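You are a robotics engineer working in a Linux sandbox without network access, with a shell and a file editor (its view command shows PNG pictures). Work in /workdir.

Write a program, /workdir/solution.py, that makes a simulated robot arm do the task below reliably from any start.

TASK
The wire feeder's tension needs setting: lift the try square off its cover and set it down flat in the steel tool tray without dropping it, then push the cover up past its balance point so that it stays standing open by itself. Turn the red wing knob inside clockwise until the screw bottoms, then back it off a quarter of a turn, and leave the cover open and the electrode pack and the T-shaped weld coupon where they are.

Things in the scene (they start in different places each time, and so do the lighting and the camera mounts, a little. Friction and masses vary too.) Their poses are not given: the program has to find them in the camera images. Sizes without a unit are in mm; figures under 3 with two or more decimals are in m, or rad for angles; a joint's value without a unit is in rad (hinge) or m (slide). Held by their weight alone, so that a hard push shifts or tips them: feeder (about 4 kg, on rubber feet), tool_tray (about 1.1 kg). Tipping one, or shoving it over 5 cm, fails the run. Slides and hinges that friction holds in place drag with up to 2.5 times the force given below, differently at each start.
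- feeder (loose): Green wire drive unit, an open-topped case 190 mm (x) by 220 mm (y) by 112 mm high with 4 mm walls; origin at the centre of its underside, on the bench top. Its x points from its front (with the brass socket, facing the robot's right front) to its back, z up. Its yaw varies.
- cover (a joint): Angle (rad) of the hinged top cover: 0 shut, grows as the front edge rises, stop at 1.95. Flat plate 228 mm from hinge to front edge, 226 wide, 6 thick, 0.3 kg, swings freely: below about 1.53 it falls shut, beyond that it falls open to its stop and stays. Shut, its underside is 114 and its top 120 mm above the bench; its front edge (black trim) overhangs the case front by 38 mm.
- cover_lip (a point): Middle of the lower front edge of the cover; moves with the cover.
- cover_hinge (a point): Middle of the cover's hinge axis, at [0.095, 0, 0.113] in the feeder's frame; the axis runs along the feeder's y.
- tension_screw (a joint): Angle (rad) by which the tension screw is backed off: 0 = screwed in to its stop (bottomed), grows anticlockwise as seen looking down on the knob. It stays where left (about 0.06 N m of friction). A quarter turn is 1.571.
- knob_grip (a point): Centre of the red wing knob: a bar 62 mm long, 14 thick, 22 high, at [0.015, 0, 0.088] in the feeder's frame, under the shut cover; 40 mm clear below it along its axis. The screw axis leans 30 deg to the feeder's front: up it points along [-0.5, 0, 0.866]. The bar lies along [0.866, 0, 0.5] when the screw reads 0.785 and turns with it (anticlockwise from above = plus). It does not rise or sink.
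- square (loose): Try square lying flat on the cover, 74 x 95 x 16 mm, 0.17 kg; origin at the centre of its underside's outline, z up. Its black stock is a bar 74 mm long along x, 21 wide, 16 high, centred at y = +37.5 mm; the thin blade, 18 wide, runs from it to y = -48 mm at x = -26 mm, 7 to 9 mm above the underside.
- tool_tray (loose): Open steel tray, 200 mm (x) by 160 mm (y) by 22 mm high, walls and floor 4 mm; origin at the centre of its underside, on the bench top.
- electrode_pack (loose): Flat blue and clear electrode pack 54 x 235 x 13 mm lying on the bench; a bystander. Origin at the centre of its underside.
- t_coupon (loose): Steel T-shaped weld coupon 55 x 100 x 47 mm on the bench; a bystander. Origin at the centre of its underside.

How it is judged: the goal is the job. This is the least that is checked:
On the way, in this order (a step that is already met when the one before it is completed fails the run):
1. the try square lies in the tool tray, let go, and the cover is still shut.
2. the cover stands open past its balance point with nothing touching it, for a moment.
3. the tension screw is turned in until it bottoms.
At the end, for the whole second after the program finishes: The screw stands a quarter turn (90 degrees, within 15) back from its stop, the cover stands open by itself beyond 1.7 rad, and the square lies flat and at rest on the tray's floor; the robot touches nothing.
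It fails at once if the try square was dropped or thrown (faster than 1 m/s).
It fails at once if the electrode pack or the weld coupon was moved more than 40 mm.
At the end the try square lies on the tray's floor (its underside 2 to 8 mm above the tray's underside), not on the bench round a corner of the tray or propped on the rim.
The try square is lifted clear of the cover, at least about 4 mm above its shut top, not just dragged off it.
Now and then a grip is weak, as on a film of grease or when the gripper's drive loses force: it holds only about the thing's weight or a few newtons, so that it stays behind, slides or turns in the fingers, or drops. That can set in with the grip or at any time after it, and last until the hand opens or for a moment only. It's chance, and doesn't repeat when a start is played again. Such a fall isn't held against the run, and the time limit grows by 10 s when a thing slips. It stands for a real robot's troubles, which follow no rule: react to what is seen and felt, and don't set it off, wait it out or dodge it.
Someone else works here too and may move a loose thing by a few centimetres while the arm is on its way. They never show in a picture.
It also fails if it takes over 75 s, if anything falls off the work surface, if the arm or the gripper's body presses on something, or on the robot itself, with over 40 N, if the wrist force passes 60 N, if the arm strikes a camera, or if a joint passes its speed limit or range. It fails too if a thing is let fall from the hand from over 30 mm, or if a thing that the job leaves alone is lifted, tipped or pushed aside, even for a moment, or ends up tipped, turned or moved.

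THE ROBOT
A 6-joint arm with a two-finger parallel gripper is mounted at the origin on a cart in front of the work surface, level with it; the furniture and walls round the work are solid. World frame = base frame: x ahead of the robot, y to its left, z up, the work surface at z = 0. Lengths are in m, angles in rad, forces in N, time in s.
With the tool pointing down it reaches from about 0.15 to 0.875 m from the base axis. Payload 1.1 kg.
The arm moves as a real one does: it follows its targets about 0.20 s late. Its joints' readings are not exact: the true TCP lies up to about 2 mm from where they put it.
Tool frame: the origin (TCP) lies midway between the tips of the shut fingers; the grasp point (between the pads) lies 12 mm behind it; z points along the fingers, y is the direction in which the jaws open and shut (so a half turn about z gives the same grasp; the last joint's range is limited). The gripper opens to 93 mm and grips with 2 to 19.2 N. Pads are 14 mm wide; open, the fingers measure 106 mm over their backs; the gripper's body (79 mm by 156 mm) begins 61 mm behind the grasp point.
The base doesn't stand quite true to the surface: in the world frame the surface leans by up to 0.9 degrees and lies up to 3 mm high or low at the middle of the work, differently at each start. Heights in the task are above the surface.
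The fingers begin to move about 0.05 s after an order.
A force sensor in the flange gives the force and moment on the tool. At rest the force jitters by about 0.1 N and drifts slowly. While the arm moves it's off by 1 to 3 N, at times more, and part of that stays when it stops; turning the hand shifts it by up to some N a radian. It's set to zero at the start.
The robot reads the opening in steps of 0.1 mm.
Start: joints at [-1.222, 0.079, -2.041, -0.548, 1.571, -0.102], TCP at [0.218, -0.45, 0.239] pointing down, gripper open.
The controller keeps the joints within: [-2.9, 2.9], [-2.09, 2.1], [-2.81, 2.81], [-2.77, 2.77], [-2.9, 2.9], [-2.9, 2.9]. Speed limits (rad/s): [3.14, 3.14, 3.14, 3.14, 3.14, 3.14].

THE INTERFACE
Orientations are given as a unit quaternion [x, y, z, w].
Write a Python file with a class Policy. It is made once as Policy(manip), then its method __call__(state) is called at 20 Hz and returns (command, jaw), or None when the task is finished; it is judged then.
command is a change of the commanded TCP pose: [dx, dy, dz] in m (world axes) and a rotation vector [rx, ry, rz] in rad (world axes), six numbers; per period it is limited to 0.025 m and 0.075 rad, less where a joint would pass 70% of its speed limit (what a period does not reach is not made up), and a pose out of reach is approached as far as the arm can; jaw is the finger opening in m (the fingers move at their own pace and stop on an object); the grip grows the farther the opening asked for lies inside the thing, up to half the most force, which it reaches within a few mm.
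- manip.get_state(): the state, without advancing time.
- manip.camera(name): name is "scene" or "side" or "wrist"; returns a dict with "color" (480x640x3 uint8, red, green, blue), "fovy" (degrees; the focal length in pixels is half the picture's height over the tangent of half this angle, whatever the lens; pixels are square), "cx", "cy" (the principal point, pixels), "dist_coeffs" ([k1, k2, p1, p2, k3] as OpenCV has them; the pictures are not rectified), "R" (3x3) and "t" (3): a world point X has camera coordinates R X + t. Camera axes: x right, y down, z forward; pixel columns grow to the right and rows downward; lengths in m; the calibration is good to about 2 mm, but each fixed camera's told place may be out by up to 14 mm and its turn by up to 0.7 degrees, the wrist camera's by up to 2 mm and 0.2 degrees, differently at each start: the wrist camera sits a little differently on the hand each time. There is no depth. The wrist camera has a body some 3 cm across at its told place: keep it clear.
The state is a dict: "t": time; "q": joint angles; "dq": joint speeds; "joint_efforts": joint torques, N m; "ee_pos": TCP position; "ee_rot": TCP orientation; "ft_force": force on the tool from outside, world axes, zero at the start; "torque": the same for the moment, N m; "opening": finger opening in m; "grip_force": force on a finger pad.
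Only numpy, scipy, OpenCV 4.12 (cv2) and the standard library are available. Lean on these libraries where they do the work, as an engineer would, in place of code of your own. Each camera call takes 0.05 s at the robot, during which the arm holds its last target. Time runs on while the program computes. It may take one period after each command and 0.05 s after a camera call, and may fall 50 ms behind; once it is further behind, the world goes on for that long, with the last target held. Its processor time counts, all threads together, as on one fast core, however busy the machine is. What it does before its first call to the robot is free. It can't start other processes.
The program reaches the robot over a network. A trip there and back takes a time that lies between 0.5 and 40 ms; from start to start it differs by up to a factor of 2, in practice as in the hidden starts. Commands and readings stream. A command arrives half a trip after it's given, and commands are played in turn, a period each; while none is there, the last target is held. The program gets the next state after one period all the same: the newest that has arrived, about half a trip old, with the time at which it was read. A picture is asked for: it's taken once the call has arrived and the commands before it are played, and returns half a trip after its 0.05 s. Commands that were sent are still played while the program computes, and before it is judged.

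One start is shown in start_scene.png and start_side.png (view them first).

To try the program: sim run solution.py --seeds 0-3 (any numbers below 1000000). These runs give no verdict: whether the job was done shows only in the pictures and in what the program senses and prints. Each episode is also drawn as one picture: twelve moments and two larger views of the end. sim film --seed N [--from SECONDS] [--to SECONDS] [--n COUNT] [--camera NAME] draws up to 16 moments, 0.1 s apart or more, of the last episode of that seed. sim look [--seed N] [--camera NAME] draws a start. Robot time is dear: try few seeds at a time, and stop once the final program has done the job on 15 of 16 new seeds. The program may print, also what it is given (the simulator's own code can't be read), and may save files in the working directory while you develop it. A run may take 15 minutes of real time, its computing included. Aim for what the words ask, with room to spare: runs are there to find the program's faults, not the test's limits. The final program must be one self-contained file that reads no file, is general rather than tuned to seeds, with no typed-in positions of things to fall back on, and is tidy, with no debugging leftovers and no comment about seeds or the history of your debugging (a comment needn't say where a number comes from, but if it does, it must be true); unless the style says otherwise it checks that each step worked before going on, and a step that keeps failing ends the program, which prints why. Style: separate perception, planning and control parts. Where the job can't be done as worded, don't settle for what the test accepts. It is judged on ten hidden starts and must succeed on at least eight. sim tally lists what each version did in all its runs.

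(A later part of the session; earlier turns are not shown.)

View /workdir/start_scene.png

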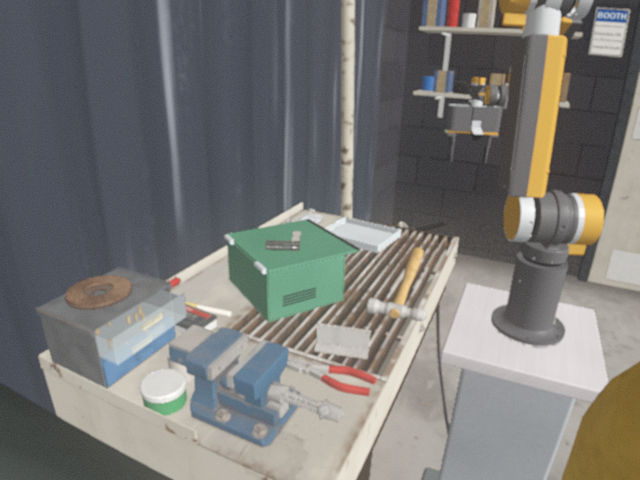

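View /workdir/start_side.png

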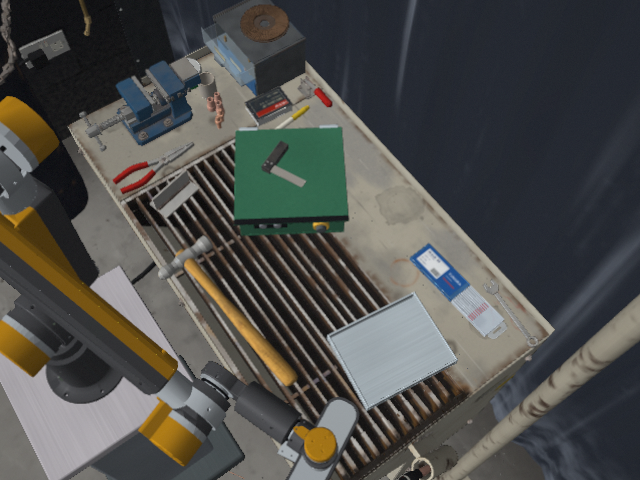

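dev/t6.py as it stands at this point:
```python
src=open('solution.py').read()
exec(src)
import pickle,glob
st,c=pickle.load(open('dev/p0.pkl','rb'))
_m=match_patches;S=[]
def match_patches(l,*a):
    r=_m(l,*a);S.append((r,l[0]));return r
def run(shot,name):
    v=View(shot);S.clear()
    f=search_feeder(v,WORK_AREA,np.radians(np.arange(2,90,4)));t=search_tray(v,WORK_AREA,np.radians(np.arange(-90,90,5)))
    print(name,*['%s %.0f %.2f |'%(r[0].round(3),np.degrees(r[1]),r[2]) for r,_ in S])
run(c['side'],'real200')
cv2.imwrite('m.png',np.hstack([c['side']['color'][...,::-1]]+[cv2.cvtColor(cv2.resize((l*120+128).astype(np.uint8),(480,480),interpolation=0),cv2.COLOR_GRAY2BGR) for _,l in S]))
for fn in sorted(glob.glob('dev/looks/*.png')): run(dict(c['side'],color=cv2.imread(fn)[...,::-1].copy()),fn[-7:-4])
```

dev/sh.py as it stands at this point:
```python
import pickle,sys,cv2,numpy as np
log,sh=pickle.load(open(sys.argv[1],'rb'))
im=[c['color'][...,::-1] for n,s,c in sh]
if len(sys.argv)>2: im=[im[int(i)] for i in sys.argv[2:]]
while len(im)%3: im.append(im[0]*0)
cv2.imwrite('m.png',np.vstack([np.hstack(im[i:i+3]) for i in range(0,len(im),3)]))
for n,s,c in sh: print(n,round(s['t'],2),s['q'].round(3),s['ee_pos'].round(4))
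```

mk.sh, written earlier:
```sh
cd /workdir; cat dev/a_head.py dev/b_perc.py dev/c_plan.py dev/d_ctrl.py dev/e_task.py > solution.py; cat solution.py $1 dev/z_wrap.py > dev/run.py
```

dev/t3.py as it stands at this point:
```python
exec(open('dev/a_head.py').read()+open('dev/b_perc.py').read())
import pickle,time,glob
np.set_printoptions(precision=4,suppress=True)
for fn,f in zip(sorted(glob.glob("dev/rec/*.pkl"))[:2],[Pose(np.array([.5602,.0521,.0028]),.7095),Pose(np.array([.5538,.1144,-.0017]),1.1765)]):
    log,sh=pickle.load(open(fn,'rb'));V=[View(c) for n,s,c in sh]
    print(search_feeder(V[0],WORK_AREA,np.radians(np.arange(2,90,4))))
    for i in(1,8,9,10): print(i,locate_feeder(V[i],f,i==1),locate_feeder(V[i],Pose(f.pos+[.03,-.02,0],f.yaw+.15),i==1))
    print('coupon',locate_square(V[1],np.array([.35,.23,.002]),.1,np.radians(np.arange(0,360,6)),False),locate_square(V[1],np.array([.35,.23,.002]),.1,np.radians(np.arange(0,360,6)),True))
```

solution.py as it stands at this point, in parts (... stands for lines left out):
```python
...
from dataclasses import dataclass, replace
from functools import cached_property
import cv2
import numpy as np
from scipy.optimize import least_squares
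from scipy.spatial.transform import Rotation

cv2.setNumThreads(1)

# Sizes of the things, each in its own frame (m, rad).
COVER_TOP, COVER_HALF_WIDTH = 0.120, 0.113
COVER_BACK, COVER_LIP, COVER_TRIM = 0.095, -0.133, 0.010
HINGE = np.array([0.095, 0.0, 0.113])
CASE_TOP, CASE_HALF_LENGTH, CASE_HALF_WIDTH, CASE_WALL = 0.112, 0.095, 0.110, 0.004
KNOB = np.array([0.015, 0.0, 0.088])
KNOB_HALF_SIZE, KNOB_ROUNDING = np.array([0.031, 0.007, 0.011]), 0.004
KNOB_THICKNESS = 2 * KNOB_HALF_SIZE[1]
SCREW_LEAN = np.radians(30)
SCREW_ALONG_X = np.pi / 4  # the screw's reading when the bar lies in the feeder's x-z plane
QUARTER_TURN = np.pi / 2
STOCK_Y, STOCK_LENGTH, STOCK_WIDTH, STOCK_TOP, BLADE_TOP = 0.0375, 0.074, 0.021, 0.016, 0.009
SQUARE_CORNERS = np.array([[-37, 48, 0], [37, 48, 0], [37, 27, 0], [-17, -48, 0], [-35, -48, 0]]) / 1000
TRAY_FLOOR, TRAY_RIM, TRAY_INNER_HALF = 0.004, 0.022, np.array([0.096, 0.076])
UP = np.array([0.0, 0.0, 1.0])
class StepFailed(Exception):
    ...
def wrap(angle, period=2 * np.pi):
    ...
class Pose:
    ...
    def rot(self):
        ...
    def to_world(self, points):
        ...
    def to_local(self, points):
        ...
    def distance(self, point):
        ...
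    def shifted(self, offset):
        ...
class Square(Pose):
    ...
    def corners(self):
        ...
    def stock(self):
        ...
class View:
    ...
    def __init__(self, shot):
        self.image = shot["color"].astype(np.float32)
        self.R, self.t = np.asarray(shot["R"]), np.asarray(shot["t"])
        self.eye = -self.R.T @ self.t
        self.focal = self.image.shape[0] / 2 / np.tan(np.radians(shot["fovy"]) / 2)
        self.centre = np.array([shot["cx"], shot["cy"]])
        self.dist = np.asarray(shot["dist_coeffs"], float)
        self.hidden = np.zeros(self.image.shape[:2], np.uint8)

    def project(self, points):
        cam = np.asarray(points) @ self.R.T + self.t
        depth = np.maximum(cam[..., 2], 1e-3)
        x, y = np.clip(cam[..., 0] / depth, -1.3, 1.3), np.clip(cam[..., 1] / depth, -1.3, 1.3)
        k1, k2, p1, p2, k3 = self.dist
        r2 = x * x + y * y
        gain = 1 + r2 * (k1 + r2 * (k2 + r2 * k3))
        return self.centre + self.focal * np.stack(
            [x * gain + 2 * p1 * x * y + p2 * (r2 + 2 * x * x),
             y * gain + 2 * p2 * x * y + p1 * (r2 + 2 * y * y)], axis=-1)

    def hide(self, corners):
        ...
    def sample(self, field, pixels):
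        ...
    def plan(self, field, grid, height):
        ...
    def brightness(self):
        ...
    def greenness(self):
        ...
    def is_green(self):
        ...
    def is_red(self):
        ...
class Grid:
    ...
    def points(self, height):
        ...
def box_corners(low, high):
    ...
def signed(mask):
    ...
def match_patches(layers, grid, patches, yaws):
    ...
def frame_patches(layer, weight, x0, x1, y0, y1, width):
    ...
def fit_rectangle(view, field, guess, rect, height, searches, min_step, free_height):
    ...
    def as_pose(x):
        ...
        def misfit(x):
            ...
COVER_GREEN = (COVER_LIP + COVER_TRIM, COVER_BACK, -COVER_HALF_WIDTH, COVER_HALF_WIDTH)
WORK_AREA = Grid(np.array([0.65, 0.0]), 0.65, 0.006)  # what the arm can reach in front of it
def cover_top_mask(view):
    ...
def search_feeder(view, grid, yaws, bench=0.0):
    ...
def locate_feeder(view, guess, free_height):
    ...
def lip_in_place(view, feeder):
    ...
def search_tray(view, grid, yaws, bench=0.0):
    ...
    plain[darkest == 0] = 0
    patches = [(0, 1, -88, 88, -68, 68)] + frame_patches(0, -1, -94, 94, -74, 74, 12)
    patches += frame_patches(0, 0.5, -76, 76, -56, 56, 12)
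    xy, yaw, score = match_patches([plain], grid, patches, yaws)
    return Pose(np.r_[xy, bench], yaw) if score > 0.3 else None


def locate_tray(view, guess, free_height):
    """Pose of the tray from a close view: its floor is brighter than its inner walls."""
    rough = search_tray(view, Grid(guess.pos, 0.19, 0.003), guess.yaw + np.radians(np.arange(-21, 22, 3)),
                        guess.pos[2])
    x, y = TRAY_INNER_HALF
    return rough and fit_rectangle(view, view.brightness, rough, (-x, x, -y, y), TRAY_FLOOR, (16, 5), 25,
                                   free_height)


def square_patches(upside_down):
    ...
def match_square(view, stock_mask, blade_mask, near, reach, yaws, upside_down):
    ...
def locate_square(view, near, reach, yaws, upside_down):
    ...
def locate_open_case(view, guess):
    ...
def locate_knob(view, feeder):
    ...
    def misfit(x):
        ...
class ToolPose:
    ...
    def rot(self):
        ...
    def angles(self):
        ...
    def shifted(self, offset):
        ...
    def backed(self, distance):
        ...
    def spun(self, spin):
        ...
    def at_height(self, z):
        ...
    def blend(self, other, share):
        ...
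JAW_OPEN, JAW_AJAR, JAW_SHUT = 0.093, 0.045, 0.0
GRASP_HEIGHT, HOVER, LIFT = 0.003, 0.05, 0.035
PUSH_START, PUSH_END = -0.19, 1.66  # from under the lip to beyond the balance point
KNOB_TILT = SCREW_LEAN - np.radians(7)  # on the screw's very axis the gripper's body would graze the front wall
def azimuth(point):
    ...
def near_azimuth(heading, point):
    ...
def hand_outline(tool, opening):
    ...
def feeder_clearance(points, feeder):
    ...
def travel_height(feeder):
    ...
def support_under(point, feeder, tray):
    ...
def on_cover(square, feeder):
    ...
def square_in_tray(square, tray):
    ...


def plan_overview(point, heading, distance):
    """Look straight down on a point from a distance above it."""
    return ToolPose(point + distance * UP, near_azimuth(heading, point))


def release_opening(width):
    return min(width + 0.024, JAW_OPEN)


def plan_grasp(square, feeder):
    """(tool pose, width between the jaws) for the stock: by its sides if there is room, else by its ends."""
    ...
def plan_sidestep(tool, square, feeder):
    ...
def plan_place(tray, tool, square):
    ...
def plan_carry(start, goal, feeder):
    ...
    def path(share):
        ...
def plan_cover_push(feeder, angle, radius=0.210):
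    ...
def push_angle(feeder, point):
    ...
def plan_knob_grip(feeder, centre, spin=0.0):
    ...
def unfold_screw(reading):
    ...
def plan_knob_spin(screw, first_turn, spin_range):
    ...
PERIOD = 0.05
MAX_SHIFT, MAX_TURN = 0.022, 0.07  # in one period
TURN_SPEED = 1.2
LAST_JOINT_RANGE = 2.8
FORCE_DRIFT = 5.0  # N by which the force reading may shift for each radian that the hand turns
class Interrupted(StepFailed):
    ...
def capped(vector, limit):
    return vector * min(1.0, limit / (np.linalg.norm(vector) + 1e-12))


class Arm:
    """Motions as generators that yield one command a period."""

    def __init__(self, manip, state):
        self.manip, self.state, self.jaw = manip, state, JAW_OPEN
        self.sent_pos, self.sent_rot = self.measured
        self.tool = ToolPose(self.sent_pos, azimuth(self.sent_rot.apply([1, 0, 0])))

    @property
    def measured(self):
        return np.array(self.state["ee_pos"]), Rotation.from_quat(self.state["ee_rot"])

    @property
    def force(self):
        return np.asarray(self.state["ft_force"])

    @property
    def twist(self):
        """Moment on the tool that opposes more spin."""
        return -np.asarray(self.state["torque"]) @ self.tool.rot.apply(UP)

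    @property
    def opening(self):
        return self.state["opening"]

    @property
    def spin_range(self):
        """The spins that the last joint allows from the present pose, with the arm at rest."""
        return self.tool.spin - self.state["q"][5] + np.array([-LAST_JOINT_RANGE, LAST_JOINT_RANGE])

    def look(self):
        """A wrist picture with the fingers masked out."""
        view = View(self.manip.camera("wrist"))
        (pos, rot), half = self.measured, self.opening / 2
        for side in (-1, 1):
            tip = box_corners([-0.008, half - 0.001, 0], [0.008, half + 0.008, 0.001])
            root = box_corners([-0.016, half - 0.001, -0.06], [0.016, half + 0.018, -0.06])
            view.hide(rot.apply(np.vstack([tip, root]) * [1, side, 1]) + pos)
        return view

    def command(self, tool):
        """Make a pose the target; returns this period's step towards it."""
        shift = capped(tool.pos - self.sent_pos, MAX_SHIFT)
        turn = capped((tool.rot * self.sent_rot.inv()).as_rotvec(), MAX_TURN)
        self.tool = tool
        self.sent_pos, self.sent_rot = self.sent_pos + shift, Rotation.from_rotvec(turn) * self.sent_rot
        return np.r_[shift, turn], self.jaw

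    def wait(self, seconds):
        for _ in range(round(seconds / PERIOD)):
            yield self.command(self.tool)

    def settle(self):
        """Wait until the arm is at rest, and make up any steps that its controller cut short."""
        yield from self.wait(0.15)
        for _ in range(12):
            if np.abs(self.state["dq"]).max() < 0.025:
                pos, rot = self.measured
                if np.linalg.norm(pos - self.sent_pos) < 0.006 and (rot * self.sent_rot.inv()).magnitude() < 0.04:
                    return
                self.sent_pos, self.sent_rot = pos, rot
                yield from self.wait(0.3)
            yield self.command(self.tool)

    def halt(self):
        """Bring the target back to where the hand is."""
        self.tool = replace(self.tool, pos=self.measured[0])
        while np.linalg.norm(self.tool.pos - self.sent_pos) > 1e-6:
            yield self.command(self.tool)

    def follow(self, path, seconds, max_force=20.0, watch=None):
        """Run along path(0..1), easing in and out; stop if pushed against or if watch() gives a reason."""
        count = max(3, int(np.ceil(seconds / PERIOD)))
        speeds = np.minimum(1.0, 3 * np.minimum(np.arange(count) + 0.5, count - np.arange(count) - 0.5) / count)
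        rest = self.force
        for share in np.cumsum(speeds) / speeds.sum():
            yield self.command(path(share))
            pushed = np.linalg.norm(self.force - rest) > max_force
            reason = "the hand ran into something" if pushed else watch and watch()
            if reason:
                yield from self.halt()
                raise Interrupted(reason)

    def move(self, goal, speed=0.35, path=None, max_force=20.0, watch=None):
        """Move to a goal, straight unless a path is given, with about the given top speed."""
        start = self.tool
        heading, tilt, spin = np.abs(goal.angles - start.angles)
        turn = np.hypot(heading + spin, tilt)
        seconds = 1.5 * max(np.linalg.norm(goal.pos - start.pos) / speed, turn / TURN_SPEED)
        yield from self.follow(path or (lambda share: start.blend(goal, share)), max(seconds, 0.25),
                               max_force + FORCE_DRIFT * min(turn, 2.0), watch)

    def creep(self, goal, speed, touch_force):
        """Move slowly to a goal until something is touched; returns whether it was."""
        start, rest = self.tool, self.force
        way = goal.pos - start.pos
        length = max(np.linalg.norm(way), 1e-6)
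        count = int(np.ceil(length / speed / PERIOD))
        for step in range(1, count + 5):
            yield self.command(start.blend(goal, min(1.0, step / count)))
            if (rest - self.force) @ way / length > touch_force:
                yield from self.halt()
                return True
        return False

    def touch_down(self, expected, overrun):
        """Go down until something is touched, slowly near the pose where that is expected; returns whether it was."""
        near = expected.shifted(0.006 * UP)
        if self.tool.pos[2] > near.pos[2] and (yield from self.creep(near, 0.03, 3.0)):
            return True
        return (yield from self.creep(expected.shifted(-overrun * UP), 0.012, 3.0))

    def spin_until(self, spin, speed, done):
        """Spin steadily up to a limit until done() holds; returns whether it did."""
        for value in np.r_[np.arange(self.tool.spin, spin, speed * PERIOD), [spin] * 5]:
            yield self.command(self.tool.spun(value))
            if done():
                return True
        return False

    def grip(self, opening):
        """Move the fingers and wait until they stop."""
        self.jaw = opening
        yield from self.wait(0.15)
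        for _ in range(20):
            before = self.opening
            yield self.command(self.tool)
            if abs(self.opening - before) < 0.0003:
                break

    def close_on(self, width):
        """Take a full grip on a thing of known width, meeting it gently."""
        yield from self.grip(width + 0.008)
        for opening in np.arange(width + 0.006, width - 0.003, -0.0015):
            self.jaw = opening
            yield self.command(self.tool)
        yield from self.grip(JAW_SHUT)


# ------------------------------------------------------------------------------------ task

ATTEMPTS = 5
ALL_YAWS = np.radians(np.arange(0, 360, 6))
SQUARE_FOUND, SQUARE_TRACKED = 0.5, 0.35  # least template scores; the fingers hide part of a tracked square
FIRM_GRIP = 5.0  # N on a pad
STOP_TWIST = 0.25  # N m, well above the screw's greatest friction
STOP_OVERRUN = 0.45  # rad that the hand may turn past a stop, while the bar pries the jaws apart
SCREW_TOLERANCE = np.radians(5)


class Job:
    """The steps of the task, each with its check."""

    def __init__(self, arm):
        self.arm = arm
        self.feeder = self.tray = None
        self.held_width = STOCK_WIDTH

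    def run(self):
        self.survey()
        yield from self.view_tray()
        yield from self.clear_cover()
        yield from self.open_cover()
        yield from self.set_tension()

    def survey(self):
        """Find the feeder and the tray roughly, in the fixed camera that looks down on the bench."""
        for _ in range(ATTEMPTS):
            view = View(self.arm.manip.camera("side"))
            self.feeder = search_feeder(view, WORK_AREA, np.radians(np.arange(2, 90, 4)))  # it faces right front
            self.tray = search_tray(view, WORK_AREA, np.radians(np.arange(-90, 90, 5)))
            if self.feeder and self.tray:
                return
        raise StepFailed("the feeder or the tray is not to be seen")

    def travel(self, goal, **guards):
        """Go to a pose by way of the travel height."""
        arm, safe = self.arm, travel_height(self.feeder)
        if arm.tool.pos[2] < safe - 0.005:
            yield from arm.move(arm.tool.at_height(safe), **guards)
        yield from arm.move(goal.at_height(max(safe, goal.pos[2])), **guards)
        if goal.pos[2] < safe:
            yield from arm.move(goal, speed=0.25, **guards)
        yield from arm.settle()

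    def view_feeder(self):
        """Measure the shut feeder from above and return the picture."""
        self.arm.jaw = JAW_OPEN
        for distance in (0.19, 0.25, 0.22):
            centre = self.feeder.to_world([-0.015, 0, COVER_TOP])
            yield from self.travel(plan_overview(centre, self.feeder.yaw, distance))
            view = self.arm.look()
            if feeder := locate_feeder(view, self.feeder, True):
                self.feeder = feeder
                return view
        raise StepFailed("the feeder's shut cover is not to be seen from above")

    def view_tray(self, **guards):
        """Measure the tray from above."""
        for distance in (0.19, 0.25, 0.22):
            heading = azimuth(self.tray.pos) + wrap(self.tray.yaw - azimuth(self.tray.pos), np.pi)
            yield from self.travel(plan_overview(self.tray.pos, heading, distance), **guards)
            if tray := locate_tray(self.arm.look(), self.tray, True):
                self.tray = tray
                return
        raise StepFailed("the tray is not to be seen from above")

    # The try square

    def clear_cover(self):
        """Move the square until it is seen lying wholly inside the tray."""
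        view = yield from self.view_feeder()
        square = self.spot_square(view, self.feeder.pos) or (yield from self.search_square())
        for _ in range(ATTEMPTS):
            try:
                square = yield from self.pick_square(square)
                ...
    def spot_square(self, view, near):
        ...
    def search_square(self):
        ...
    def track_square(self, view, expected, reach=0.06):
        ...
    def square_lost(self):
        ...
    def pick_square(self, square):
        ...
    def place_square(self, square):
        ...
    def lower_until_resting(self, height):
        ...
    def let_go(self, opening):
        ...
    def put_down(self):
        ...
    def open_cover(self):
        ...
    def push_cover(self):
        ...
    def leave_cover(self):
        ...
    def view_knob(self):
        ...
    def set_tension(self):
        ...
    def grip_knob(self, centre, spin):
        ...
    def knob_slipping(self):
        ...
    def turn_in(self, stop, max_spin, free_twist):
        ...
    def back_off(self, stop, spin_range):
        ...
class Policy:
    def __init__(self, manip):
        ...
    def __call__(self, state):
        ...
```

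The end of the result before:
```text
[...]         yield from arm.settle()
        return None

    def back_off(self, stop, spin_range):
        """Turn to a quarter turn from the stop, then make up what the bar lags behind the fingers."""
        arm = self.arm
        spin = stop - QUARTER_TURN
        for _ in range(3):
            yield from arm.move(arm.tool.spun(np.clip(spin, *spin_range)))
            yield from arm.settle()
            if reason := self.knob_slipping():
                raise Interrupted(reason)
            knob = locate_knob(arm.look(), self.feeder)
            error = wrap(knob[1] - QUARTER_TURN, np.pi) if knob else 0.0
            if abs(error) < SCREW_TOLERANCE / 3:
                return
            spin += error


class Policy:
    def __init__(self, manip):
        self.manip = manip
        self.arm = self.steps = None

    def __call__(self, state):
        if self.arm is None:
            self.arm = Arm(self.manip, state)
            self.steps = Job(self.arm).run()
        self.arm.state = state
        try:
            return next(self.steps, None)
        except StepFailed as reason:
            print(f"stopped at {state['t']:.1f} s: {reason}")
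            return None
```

```bash
cd /workdir; python3 - <<'E'
exec(open('dev/ed.py').read())
edit('dev/a_head.py',(", CASE_WALL = 0.112, 0.095, 0.110, 0.004"," = 0.112, 0.095, 0.110"))
edit('dev/b_perc.py',
('''        self.centre = np.array([shot["cx"], shot["cy"]])\n''','''        self.matrix = np.array([[self.focal, 0, shot["cx"]], [0, self.focal, shot["cy"]], [0, 0, 1]])\n'''),
(("        cam = np.asarray(points) @","    def hide"),'''        """Pixels of world points; those far outside the picture are kept from folding back into it."""
        cam = np.asarray(points) @ self.R.T + self.t
        rays = np.clip(cam / np.maximum(cam[..., 2:], 1e-3), [-1.3, -1.3, 1], [1.3, 1.3, 1])
        pixels, _ = cv2.projectPoints(rays.reshape(-1, 3), np.zeros(3), np.zeros(3), self.matrix, self.dist)
        return pixels.reshape(*rays.shape[:-1], 2)

'''))
E
sh dev/mk.sh; python3 dev/t3.py | cut -c1-120 | head -5; python3 dev/t6.py | head -3;  sim run solution.py --seeds 500-507
```

```text
Pose(pos=array([0.5467, 0.0564, 0.    ]), yaw=np.float64(0.7330382858376184))
1 Pose(pos=array([0.5602, 0.052 , 0.0025]), yaw=np.float64(0.7101649492901224)) Pose(pos=array([0.5601, 0.0521, 0.0026])
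8 Pose(pos=array([0.5612, 0.0534, 0.0028]), yaw=np.float64(0.7067423689702313)) Pose(pos=array([0.5611, 0.0534, 0.0028])
9 None None
10 Pose(pos=array([0.5875, 0.0672, 0.0028]), yaw=np.float64(0.7114323855630341)) Pose(pos=array([0.5791, 0.0769, 0.0028]
real200 [0.563 0.105] 46 0.80 | [ 0.426 -0.323] -10 0.81 |
200 [0.563 0.105] 46 0.80 | [ 0.426 -0.323] -10 0.80 |
300 [0.536 0.084] 50 0.80 | [ 0.455 -0.315] 0 0.93 |
seed 500: ran (38.96 s, 0.83 s of it while the program computed)
  peaks (forces smoothed over 0.04 s; joint_speed as a share of its limit): {'wrist_N': 13.62, 'joint_speed': 0.38}; upsets: ['tool_tray was moved 22 mm at 1.9 s']
  printed:
    done: the screw stands 90 degrees back from its stop
seed 501: ran (39.45 s, 0.47 s of it while the program computed)
  peaks (forces smoothed over 0.04 s; joint_speed as a share of its limit): {'wrist_N': 15.49, 'joint_speed': 0.38}
  printed:
    done: the screw stands 89 degrees back from its stop
seed 502: ran (39.56 s, 0.83 s of it while the program computed)
  peaks (forces smoothed over 0.04 s; joint_speed as a share of its limit): {'wrist_N': 12.85, 'joint_speed': 0.38}; upsets: ['tool_tray was moved 20 mm at 1.4 s']
  printed:
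    done: the screw stands 90 degrees back from its stop
seed 503: ran (38.53 s, 0.55 s of it while the program computed)
  peaks (forces smoothed over 0.04 s; joint_speed as a share of its limit): {'wrist_N': 13.32, 'joint_speed': 0.39}
  printed:
    done: the screw stands 90 degrees back from its stop
seed 504: ran (47.19 s, 0.31 s of it while the program computed)
  peaks (forces smoothed over 0.04 s; joint_speed as a share of its limit): {'wrist_N': 17.64, 'joint_speed': 0.38}
  printed:
    looking for the square again: it is not between the fingers
    done: the screw stands 90 degrees back from its stop
seed 505: ran (37.98 s, 0.3 s of it while the program computed)
  peaks (forces smoothed over 0.04 s; joint_speed as a share of its limit): {'wrist_N': 20.15, 'joint_speed': 0.38}
  printed:
    done: the screw stands 88 degrees back from its stop
seed 506: ran (4.61 s)
  peaks (forces smoothed over 0.04 s; joint_speed as a share of its limit): {'wrist_N': 1.16, 'joint_speed': 0.19}; upsets: ['tool_tray was moved 34 mm at 1.0 s']
  printed:
    stopped at 3.2 s: the tray is not to be seen from above
seed 507: ran (38.16 s, 0.28 s of it while the program computed)
  peaks (forces smoothed over 0.04 s; joint_speed as a share of its limit): {'wrist_N': 13.57, 'joint_speed': 0.38}
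  printed:
    done: the screw stands 90 degrees back from its stop
seed 500 drawn, picture: /workdir/pics/film_58_500.png
seed 501 drawn, picture: /workdir/pics/film_58_501.png
seed 502 drawn, picture: /workdir/pics/film_58_502.png
seed 503 drawn, picture: /workdir/pics/film_58_503.png
seed 504 drawn, picture: /workdir/pics/film_58_504.png
seed 505 drawn, picture: /workdir/pics/film_58_505.png
seed 506 drawn, picture: /workdir/pics/film_58_506.png
seed 507 drawn, picture: /workdir/pics/film_58_507.png
8 run
```

```bash
cd /workdir; sim run dev/run.py --seeds 506 | grep -v drawn; f=$(ls dev/rec/*.pkl|tail -1); head -12 ${f%pkl}txt | cut -c1-170; python3 dev/sh.py $f 0 1 2 >/dev/null
```

View /workdir/m.png

```text
seed 506: ran (4.61 s)
  peaks (forces smoothed over 0.04 s; joint_speed as a share of its limit): {'wrist_N': 1.16, 'joint_speed': 0.19}; upsets: ['tool_tray was moved 34 mm at 1.0 s']
  printed:
    stopped at 3.2 s: the tray is not to be seen from above
    /workdir/dev/rec/1799219361323921243.pkl
1 run
0.00 #0 search_tray Pose(pos=array([ 0.479, -0.315,  0.   ]), yaw=(0.0))
1.80 #1 search_tray Pose(pos=array([ 0.4513, -0.3571,  0.    ]), yaw=(-0.05235987755982989))
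1.80 #1 locate_tray None
2.60 #2 search_tray Pose(pos=array([ 0.4513, -0.3571,  0.    ]), yaw=(-0.05235987755982989))
2.60 #2 locate_tray None
3.25 #3 search_tray Pose(pos=array([ 0.4513, -0.3571,  0.    ]), yaw=(-0.05235987755982989))
3.25 #3 locate_tray None
```

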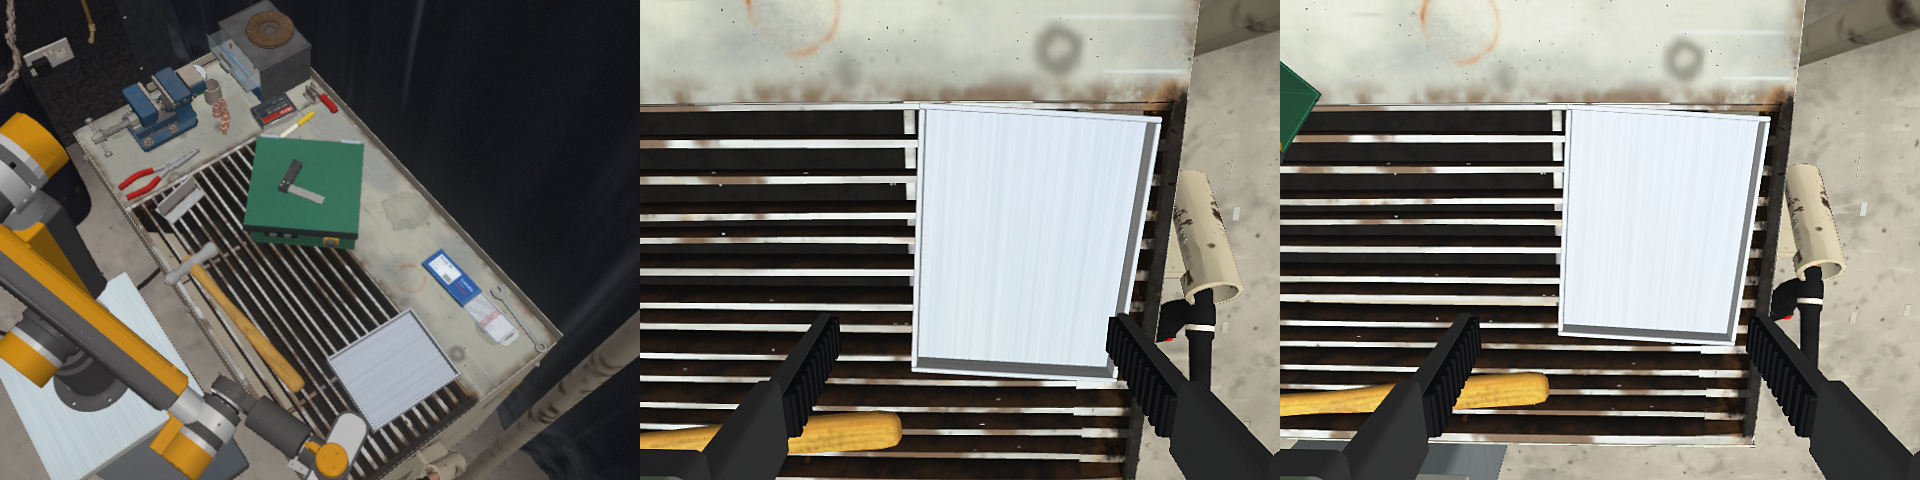

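```bash
cd /workdir; python3 - <<'E'
exec(open('dev/ed.py').read())
edit('dev/b_perc.py',
(("def locate_tray","    x, y = TRAY"),'''def search_tray_near(view, guess):
    return search_tray(view, Grid(guess.pos, 0.2, 0.003), guess.yaw + np.radians(np.arange(-21, 22, 3)), guess.pos[2])


def locate_tray(view, guess, free_height):
    """Pose of the tray from a close view: its floor is brighter than its inner walls."""
    rough = search_tray_near(view, guess)
'''))
edit('dev/c_plan.py',("def release_opening",'''def plan_tray_view(tray, distance):
    """Stand back a little, so that the camera is well inside the walls and sees their inner faces."""
    heading = azimuth(tray.pos) + wrap(tray.yaw - azimuth(tray.pos), np.pi)
    return plan_overview(Pose(tray.pos, heading).to_world([-0.025, 0, 0]), heading, distance)


def release_opening'''))
edit('dev/e_task.py',
(("    def view_tray","    # The try square"),'''    def view_tray(self, **guards):
        """Measure the tray from above; if its edges stay unclear, its rough outline will do."""
        for distance in (0.22, 0.25, 0.19):
            yield from self.travel(plan_tray_view(self.tray, distance), **guards)
            view = self.arm.look()
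            exact = locate_tray(view, self.tray, True)
            seen = exact or search_tray_near(view, self.tray)
            self.tray = seen or self.tray
            if exact:
                return
        if not seen:
            raise StepFailed("the tray is not to be seen from above")

'''))
E
sh dev/mk.sh; awk 'length>120{print FNR}' solution.py; sim run solution.py --seeds 506 | grep -v drawn; sim run solution.py --seeds 600-607 | grep -v drawn
```

```text
seed 506: ran (38.66 s, 0.13 s of it while the program computed)
  peaks (forces smoothed over 0.04 s; joint_speed as a share of its limit): {'wrist_N': 13.26, 'joint_speed': 0.39}; upsets: ['tool_tray was moved 34 mm at 1.2 s']
  printed:
    done: the screw stands 90 degrees back from its stop
1 run
seed 600: ran (55.23 s, 0.17 s of it while the program computed)
  peaks (forces smoothed over 0.04 s; joint_speed as a share of its limit): {'wrist_N': 14.19, 'joint_speed': 0.38}
  printed:
    looking for the square again: it is not between the fingers
    done: the screw stands 90 degrees back from its stop
seed 601: ran (40.25 s, 0.38 s of it while the program computed)
  peaks (forces smoothed over 0.04 s; joint_speed as a share of its limit): {'wrist_N': 12.41, 'joint_speed': 0.38}
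  printed:
    done: the screw stands 89 degrees back from its stop
seed 602: ran (39.41 s, 0.42 s of it while the program computed)
  peaks (forces smoothed over 0.04 s; joint_speed as a share of its limit): {'wrist_N': 13.56, 'joint_speed': 0.39}
  printed:
    done: the screw stands 90 degrees back from its stop
seed 603: ran (38.52 s, 0.53 s of it while the program computed)
  peaks (forces smoothed over 0.04 s; joint_speed as a share of its limit): {'wrist_N': 16.13, 'joint_speed': 0.39}
  printed:
    done: the screw stands 90 degrees back from its stop
seed 604: ran (37.59 s, 0.17 s of it while the program computed)
  peaks (forces smoothed over 0.04 s; joint_speed as a share of its limit): {'wrist_N': 11.26, 'joint_speed': 0.39}; upsets: ['tool_tray was moved 19 mm at 10.3 s']
  printed:
    done: the screw stands 89 degrees back from its stop
seed 605: ran (39.08 s, 0.45 s of it while the program computed)
  peaks (forces smoothed over 0.04 s; joint_speed as a share of its limit): {'wrist_N': 12.99, 'joint_speed': 0.39}
  printed:
    done: the screw stands 90 degrees back from its stop
seed 606: ran (39.04 s, 0.42 s of it while the program computed)
  peaks (forces smoothed over 0.04 s; joint_speed as a share of its limit): {'wrist_N': 11.77, 'joint_speed': 0.38}; upsets: ['tool_tray was moved 31 mm at 0.9 s']
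  printed:
    done: the screw stands 90 degrees back from its stop
seed 607: ran (42.03 s, 0.29 s of it while the program computed)
  peaks (forces smoothed over 0.04 s; joint_speed as a share of its limit): {'wrist_N': 12.61, 'joint_speed': 0.38}; upsets: ['tool_tray was moved 21 mm at 1.0 s']
  printed:
    done: the screw stands 89 degrees back from its stop
8 run
```

```bash
cd /workdir; sim run solution.py --seeds 608-615 | grep -v drawn; python3 - <<'E'
import cv2,glob,numpy as np,os
ims=[]
for s in range(600,616):
    f=max(glob.glob(f'pics/film_*_{s}.png'),key=os.path.getmtime);im=cv2.imread(f)[675:]
    ims.append(np.hstack([cv2.resize(im[150:330,220:400],(150,150)).repeat(2,0).repeat(2,1)[:,40:240],cv2.resize(im[20:440,780:1130],(250,300))]))
cv2.imwrite('m.png',np.vstack([np.hstack(ims[i:i+4]) for i in range(0,16,4)]))
E
sim film --seed 600 --from 8 --to 30 --n 16 --camera side
```

View /workdir/m.png

```text
seed 608: ran (38.73 s, 0.09 s of it while the program computed)
  peaks (forces smoothed over 0.04 s; joint_speed as a share of its limit): {'wrist_N': 13.97, 'joint_speed': 0.39}; upsets: ['tool_tray was moved 16 mm at 1.0 s']
  printed:
    done: the screw stands 90 degrees back from its stop
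seed 609: ran (38.33 s, 0.31 s of it while the program computed)
  peaks (forces smoothed over 0.04 s; joint_speed as a share of its limit): {'wrist_N': 14.67, 'joint_speed': 0.39}; upsets: ['tool_tray was moved 28 mm at 1.1 s']
  printed:
    done: the screw stands 90 degrees back from its stop
seed 610: ran (38.61 s, 0.17 s of it while the program computed)
  peaks (forces smoothed over 0.04 s; joint_speed as a share of its limit): {'wrist_N': 14.91, 'joint_speed': 0.39}
  printed:
    done: the screw stands 90 degrees back from its stop
seed 611: ran (38.94 s, 0.17 s of it while the program computed)
  peaks (forces smoothed over 0.04 s; joint_speed as a share of its limit): {'wrist_N': 12.0, 'joint_speed': 0.39}
  printed:
    done: the screw stands 90 degrees back from its stop
seed 612: ran (37.97 s, 0.28 s of it while the program computed)
  peaks (forces smoothed over 0.04 s; joint_speed as a share of its limit): {'wrist_N': 11.51, 'joint_speed': 0.38}
  printed:
    done: the screw stands 88 degrees back from its stop
seed 613: ran (38.68 s, 0.15 s of it while the program computed)
  peaks (forces smoothed over 0.04 s; joint_speed as a share of its limit): {'wrist_N': 13.84, 'joint_speed': 0.39}
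  printed:
    done: the screw stands 90 degrees back from its stop
seed 614: ran (48.06 s, 1.23 s of it while the program computed)
  peaks (forces smoothed over 0.04 s; joint_speed as a share of its limit): {'wrist_N': 13.6, 'joint_speed': 0.38}
  printed:
    looking for the square again: it is not between the fingers
    done: the screw stands 90 degrees back from its stop
seed 615: ran (39.49 s, 0.91 s of it while the program computed)
  peaks (forces smoothed over 0.04 s; joint_speed as a share of its limit): {'wrist_N': 13.79, 'joint_speed': 0.39}; upsets: ['tool_tray was moved 25 mm at 1.5 s']
  printed:
    done: the screw stands 90 degrees back from its stop
8 run
picture: /workdir/pics/part_1_600.png
```

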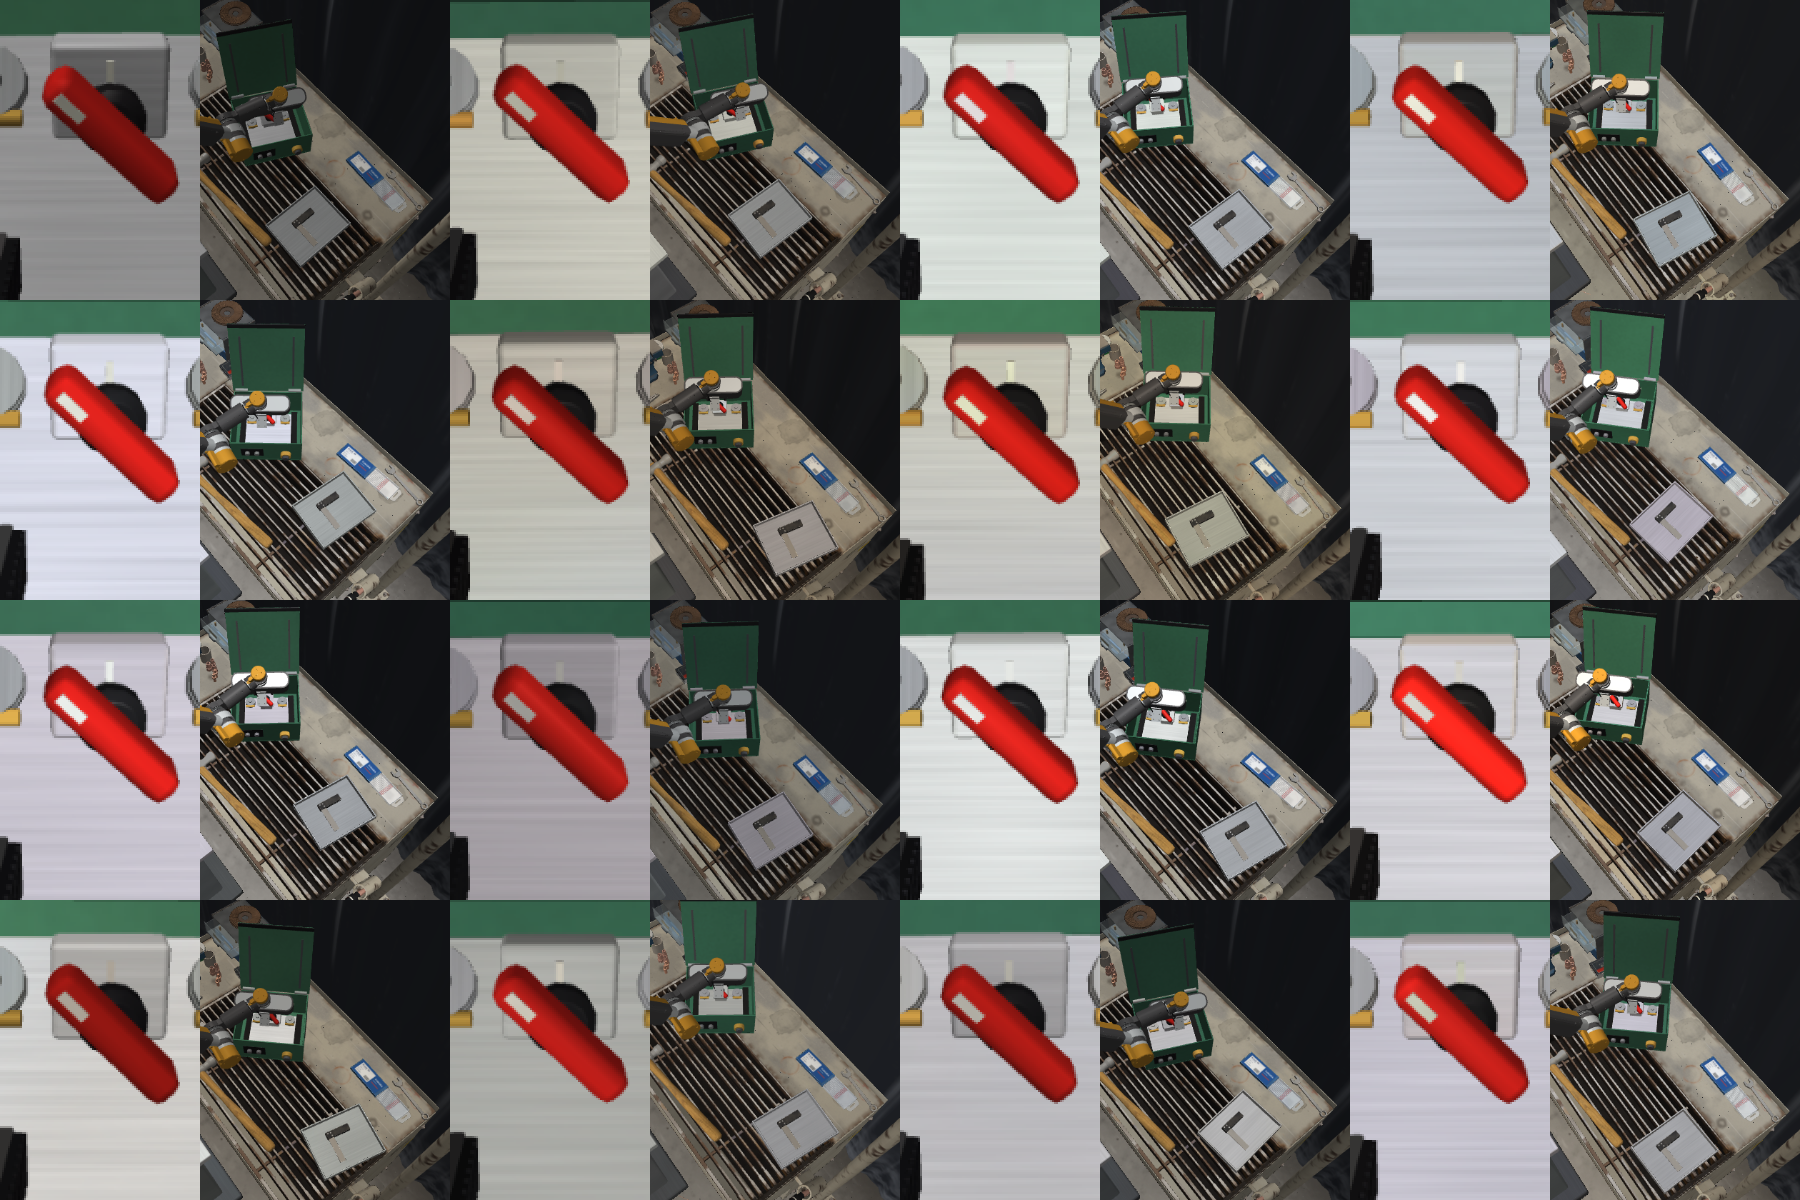

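```bash
cd /workdir; cp pics/part_1_600.png a.png; f=$(sim film --seed 614 --from 7.5 --to 15 --n 16 --camera wrist | awk '{print $2}'); python3 -c "
import cv2,numpy as np
cv2.imwrite('m.png',np.vstack([cv2.imread('a.png'),cv2.imread('$f')]))"; rm a.png; sim tally | tail -8; grep -n "open(\|seed\|pickle" solution.py
```

View /workdir/m.png

```text
version 11, dev/run.py: 1 runs, on seeds 106; peak wrist force 4 N, highest fall 0 mm, largest shift of a thing to be left alone 0 mm
version 12, solution.py: 9 runs, on seeds 106,200-207; peak wrist force 14 N, highest fall 0 mm, largest shift of a thing to be left alone 0 mm
version 13, solution.py: 9 runs, on seeds 200,400-407; peak wrist force 28 N, highest fall 0 mm, largest shift of a thing to be left alone 0 mm
version 14, dev/run.py: 1 runs, on seeds 406; peak wrist force 29 N, highest fall 0 mm, largest shift of a thing to be left alone 0 mm
version 15, dev/run.py: 4 runs, on seeds 103,207,404,406; peak wrist force 16 N, highest fall 0 mm, largest shift of a thing to be left alone 0 mm
version 16, solution.py: 8 runs, on seeds 500-507; peak wrist force 20 N, highest fall 0 mm, largest shift of a thing to be left alone 0 mm
version 17, dev/run.py: 1 runs, on seeds 506; peak wrist force 1 N, highest fall 0 mm, largest shift of a thing to be left alone 0 mm
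version 18, solution.py as it stands: 17 runs, on seeds 506,600-615; peak wrist force 16 N, highest fall 0 mm, largest shift of a thing to be left alone 0 mm
```

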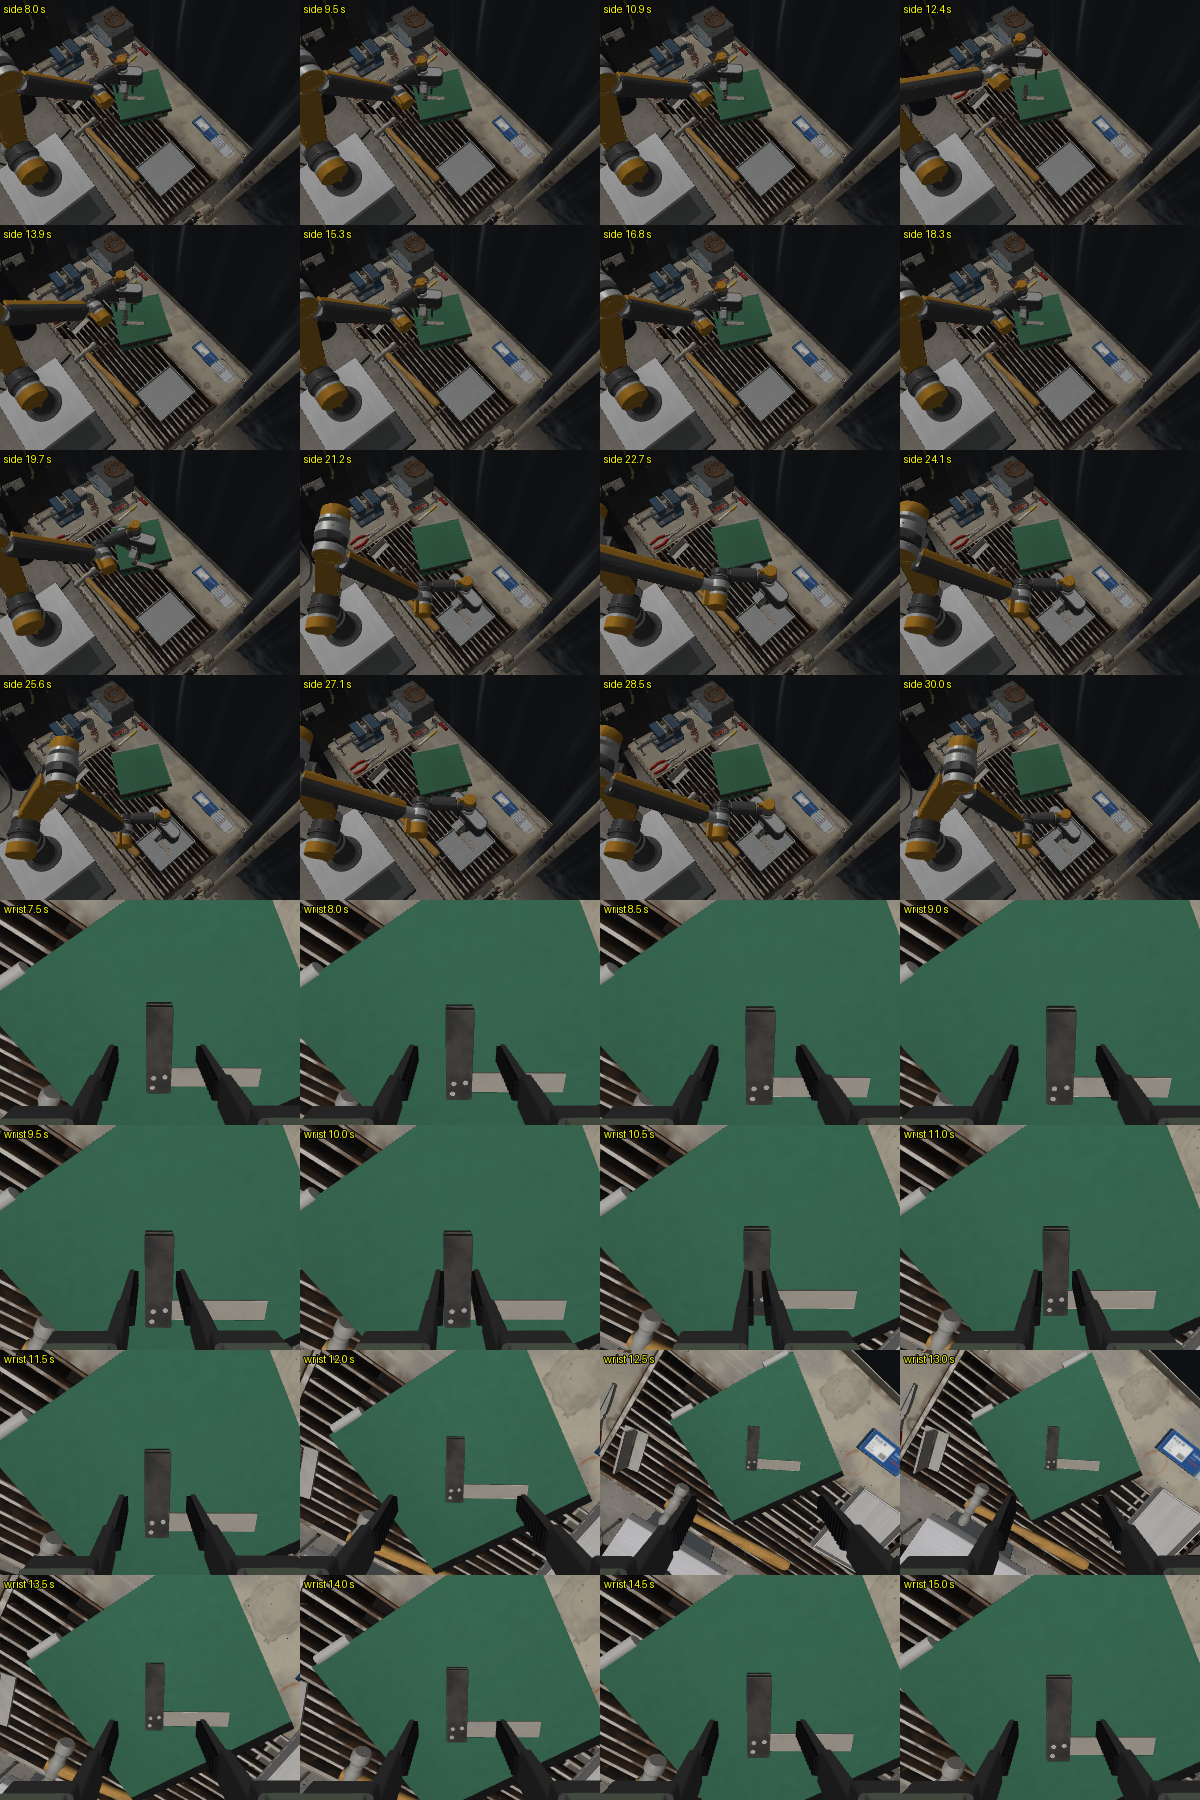

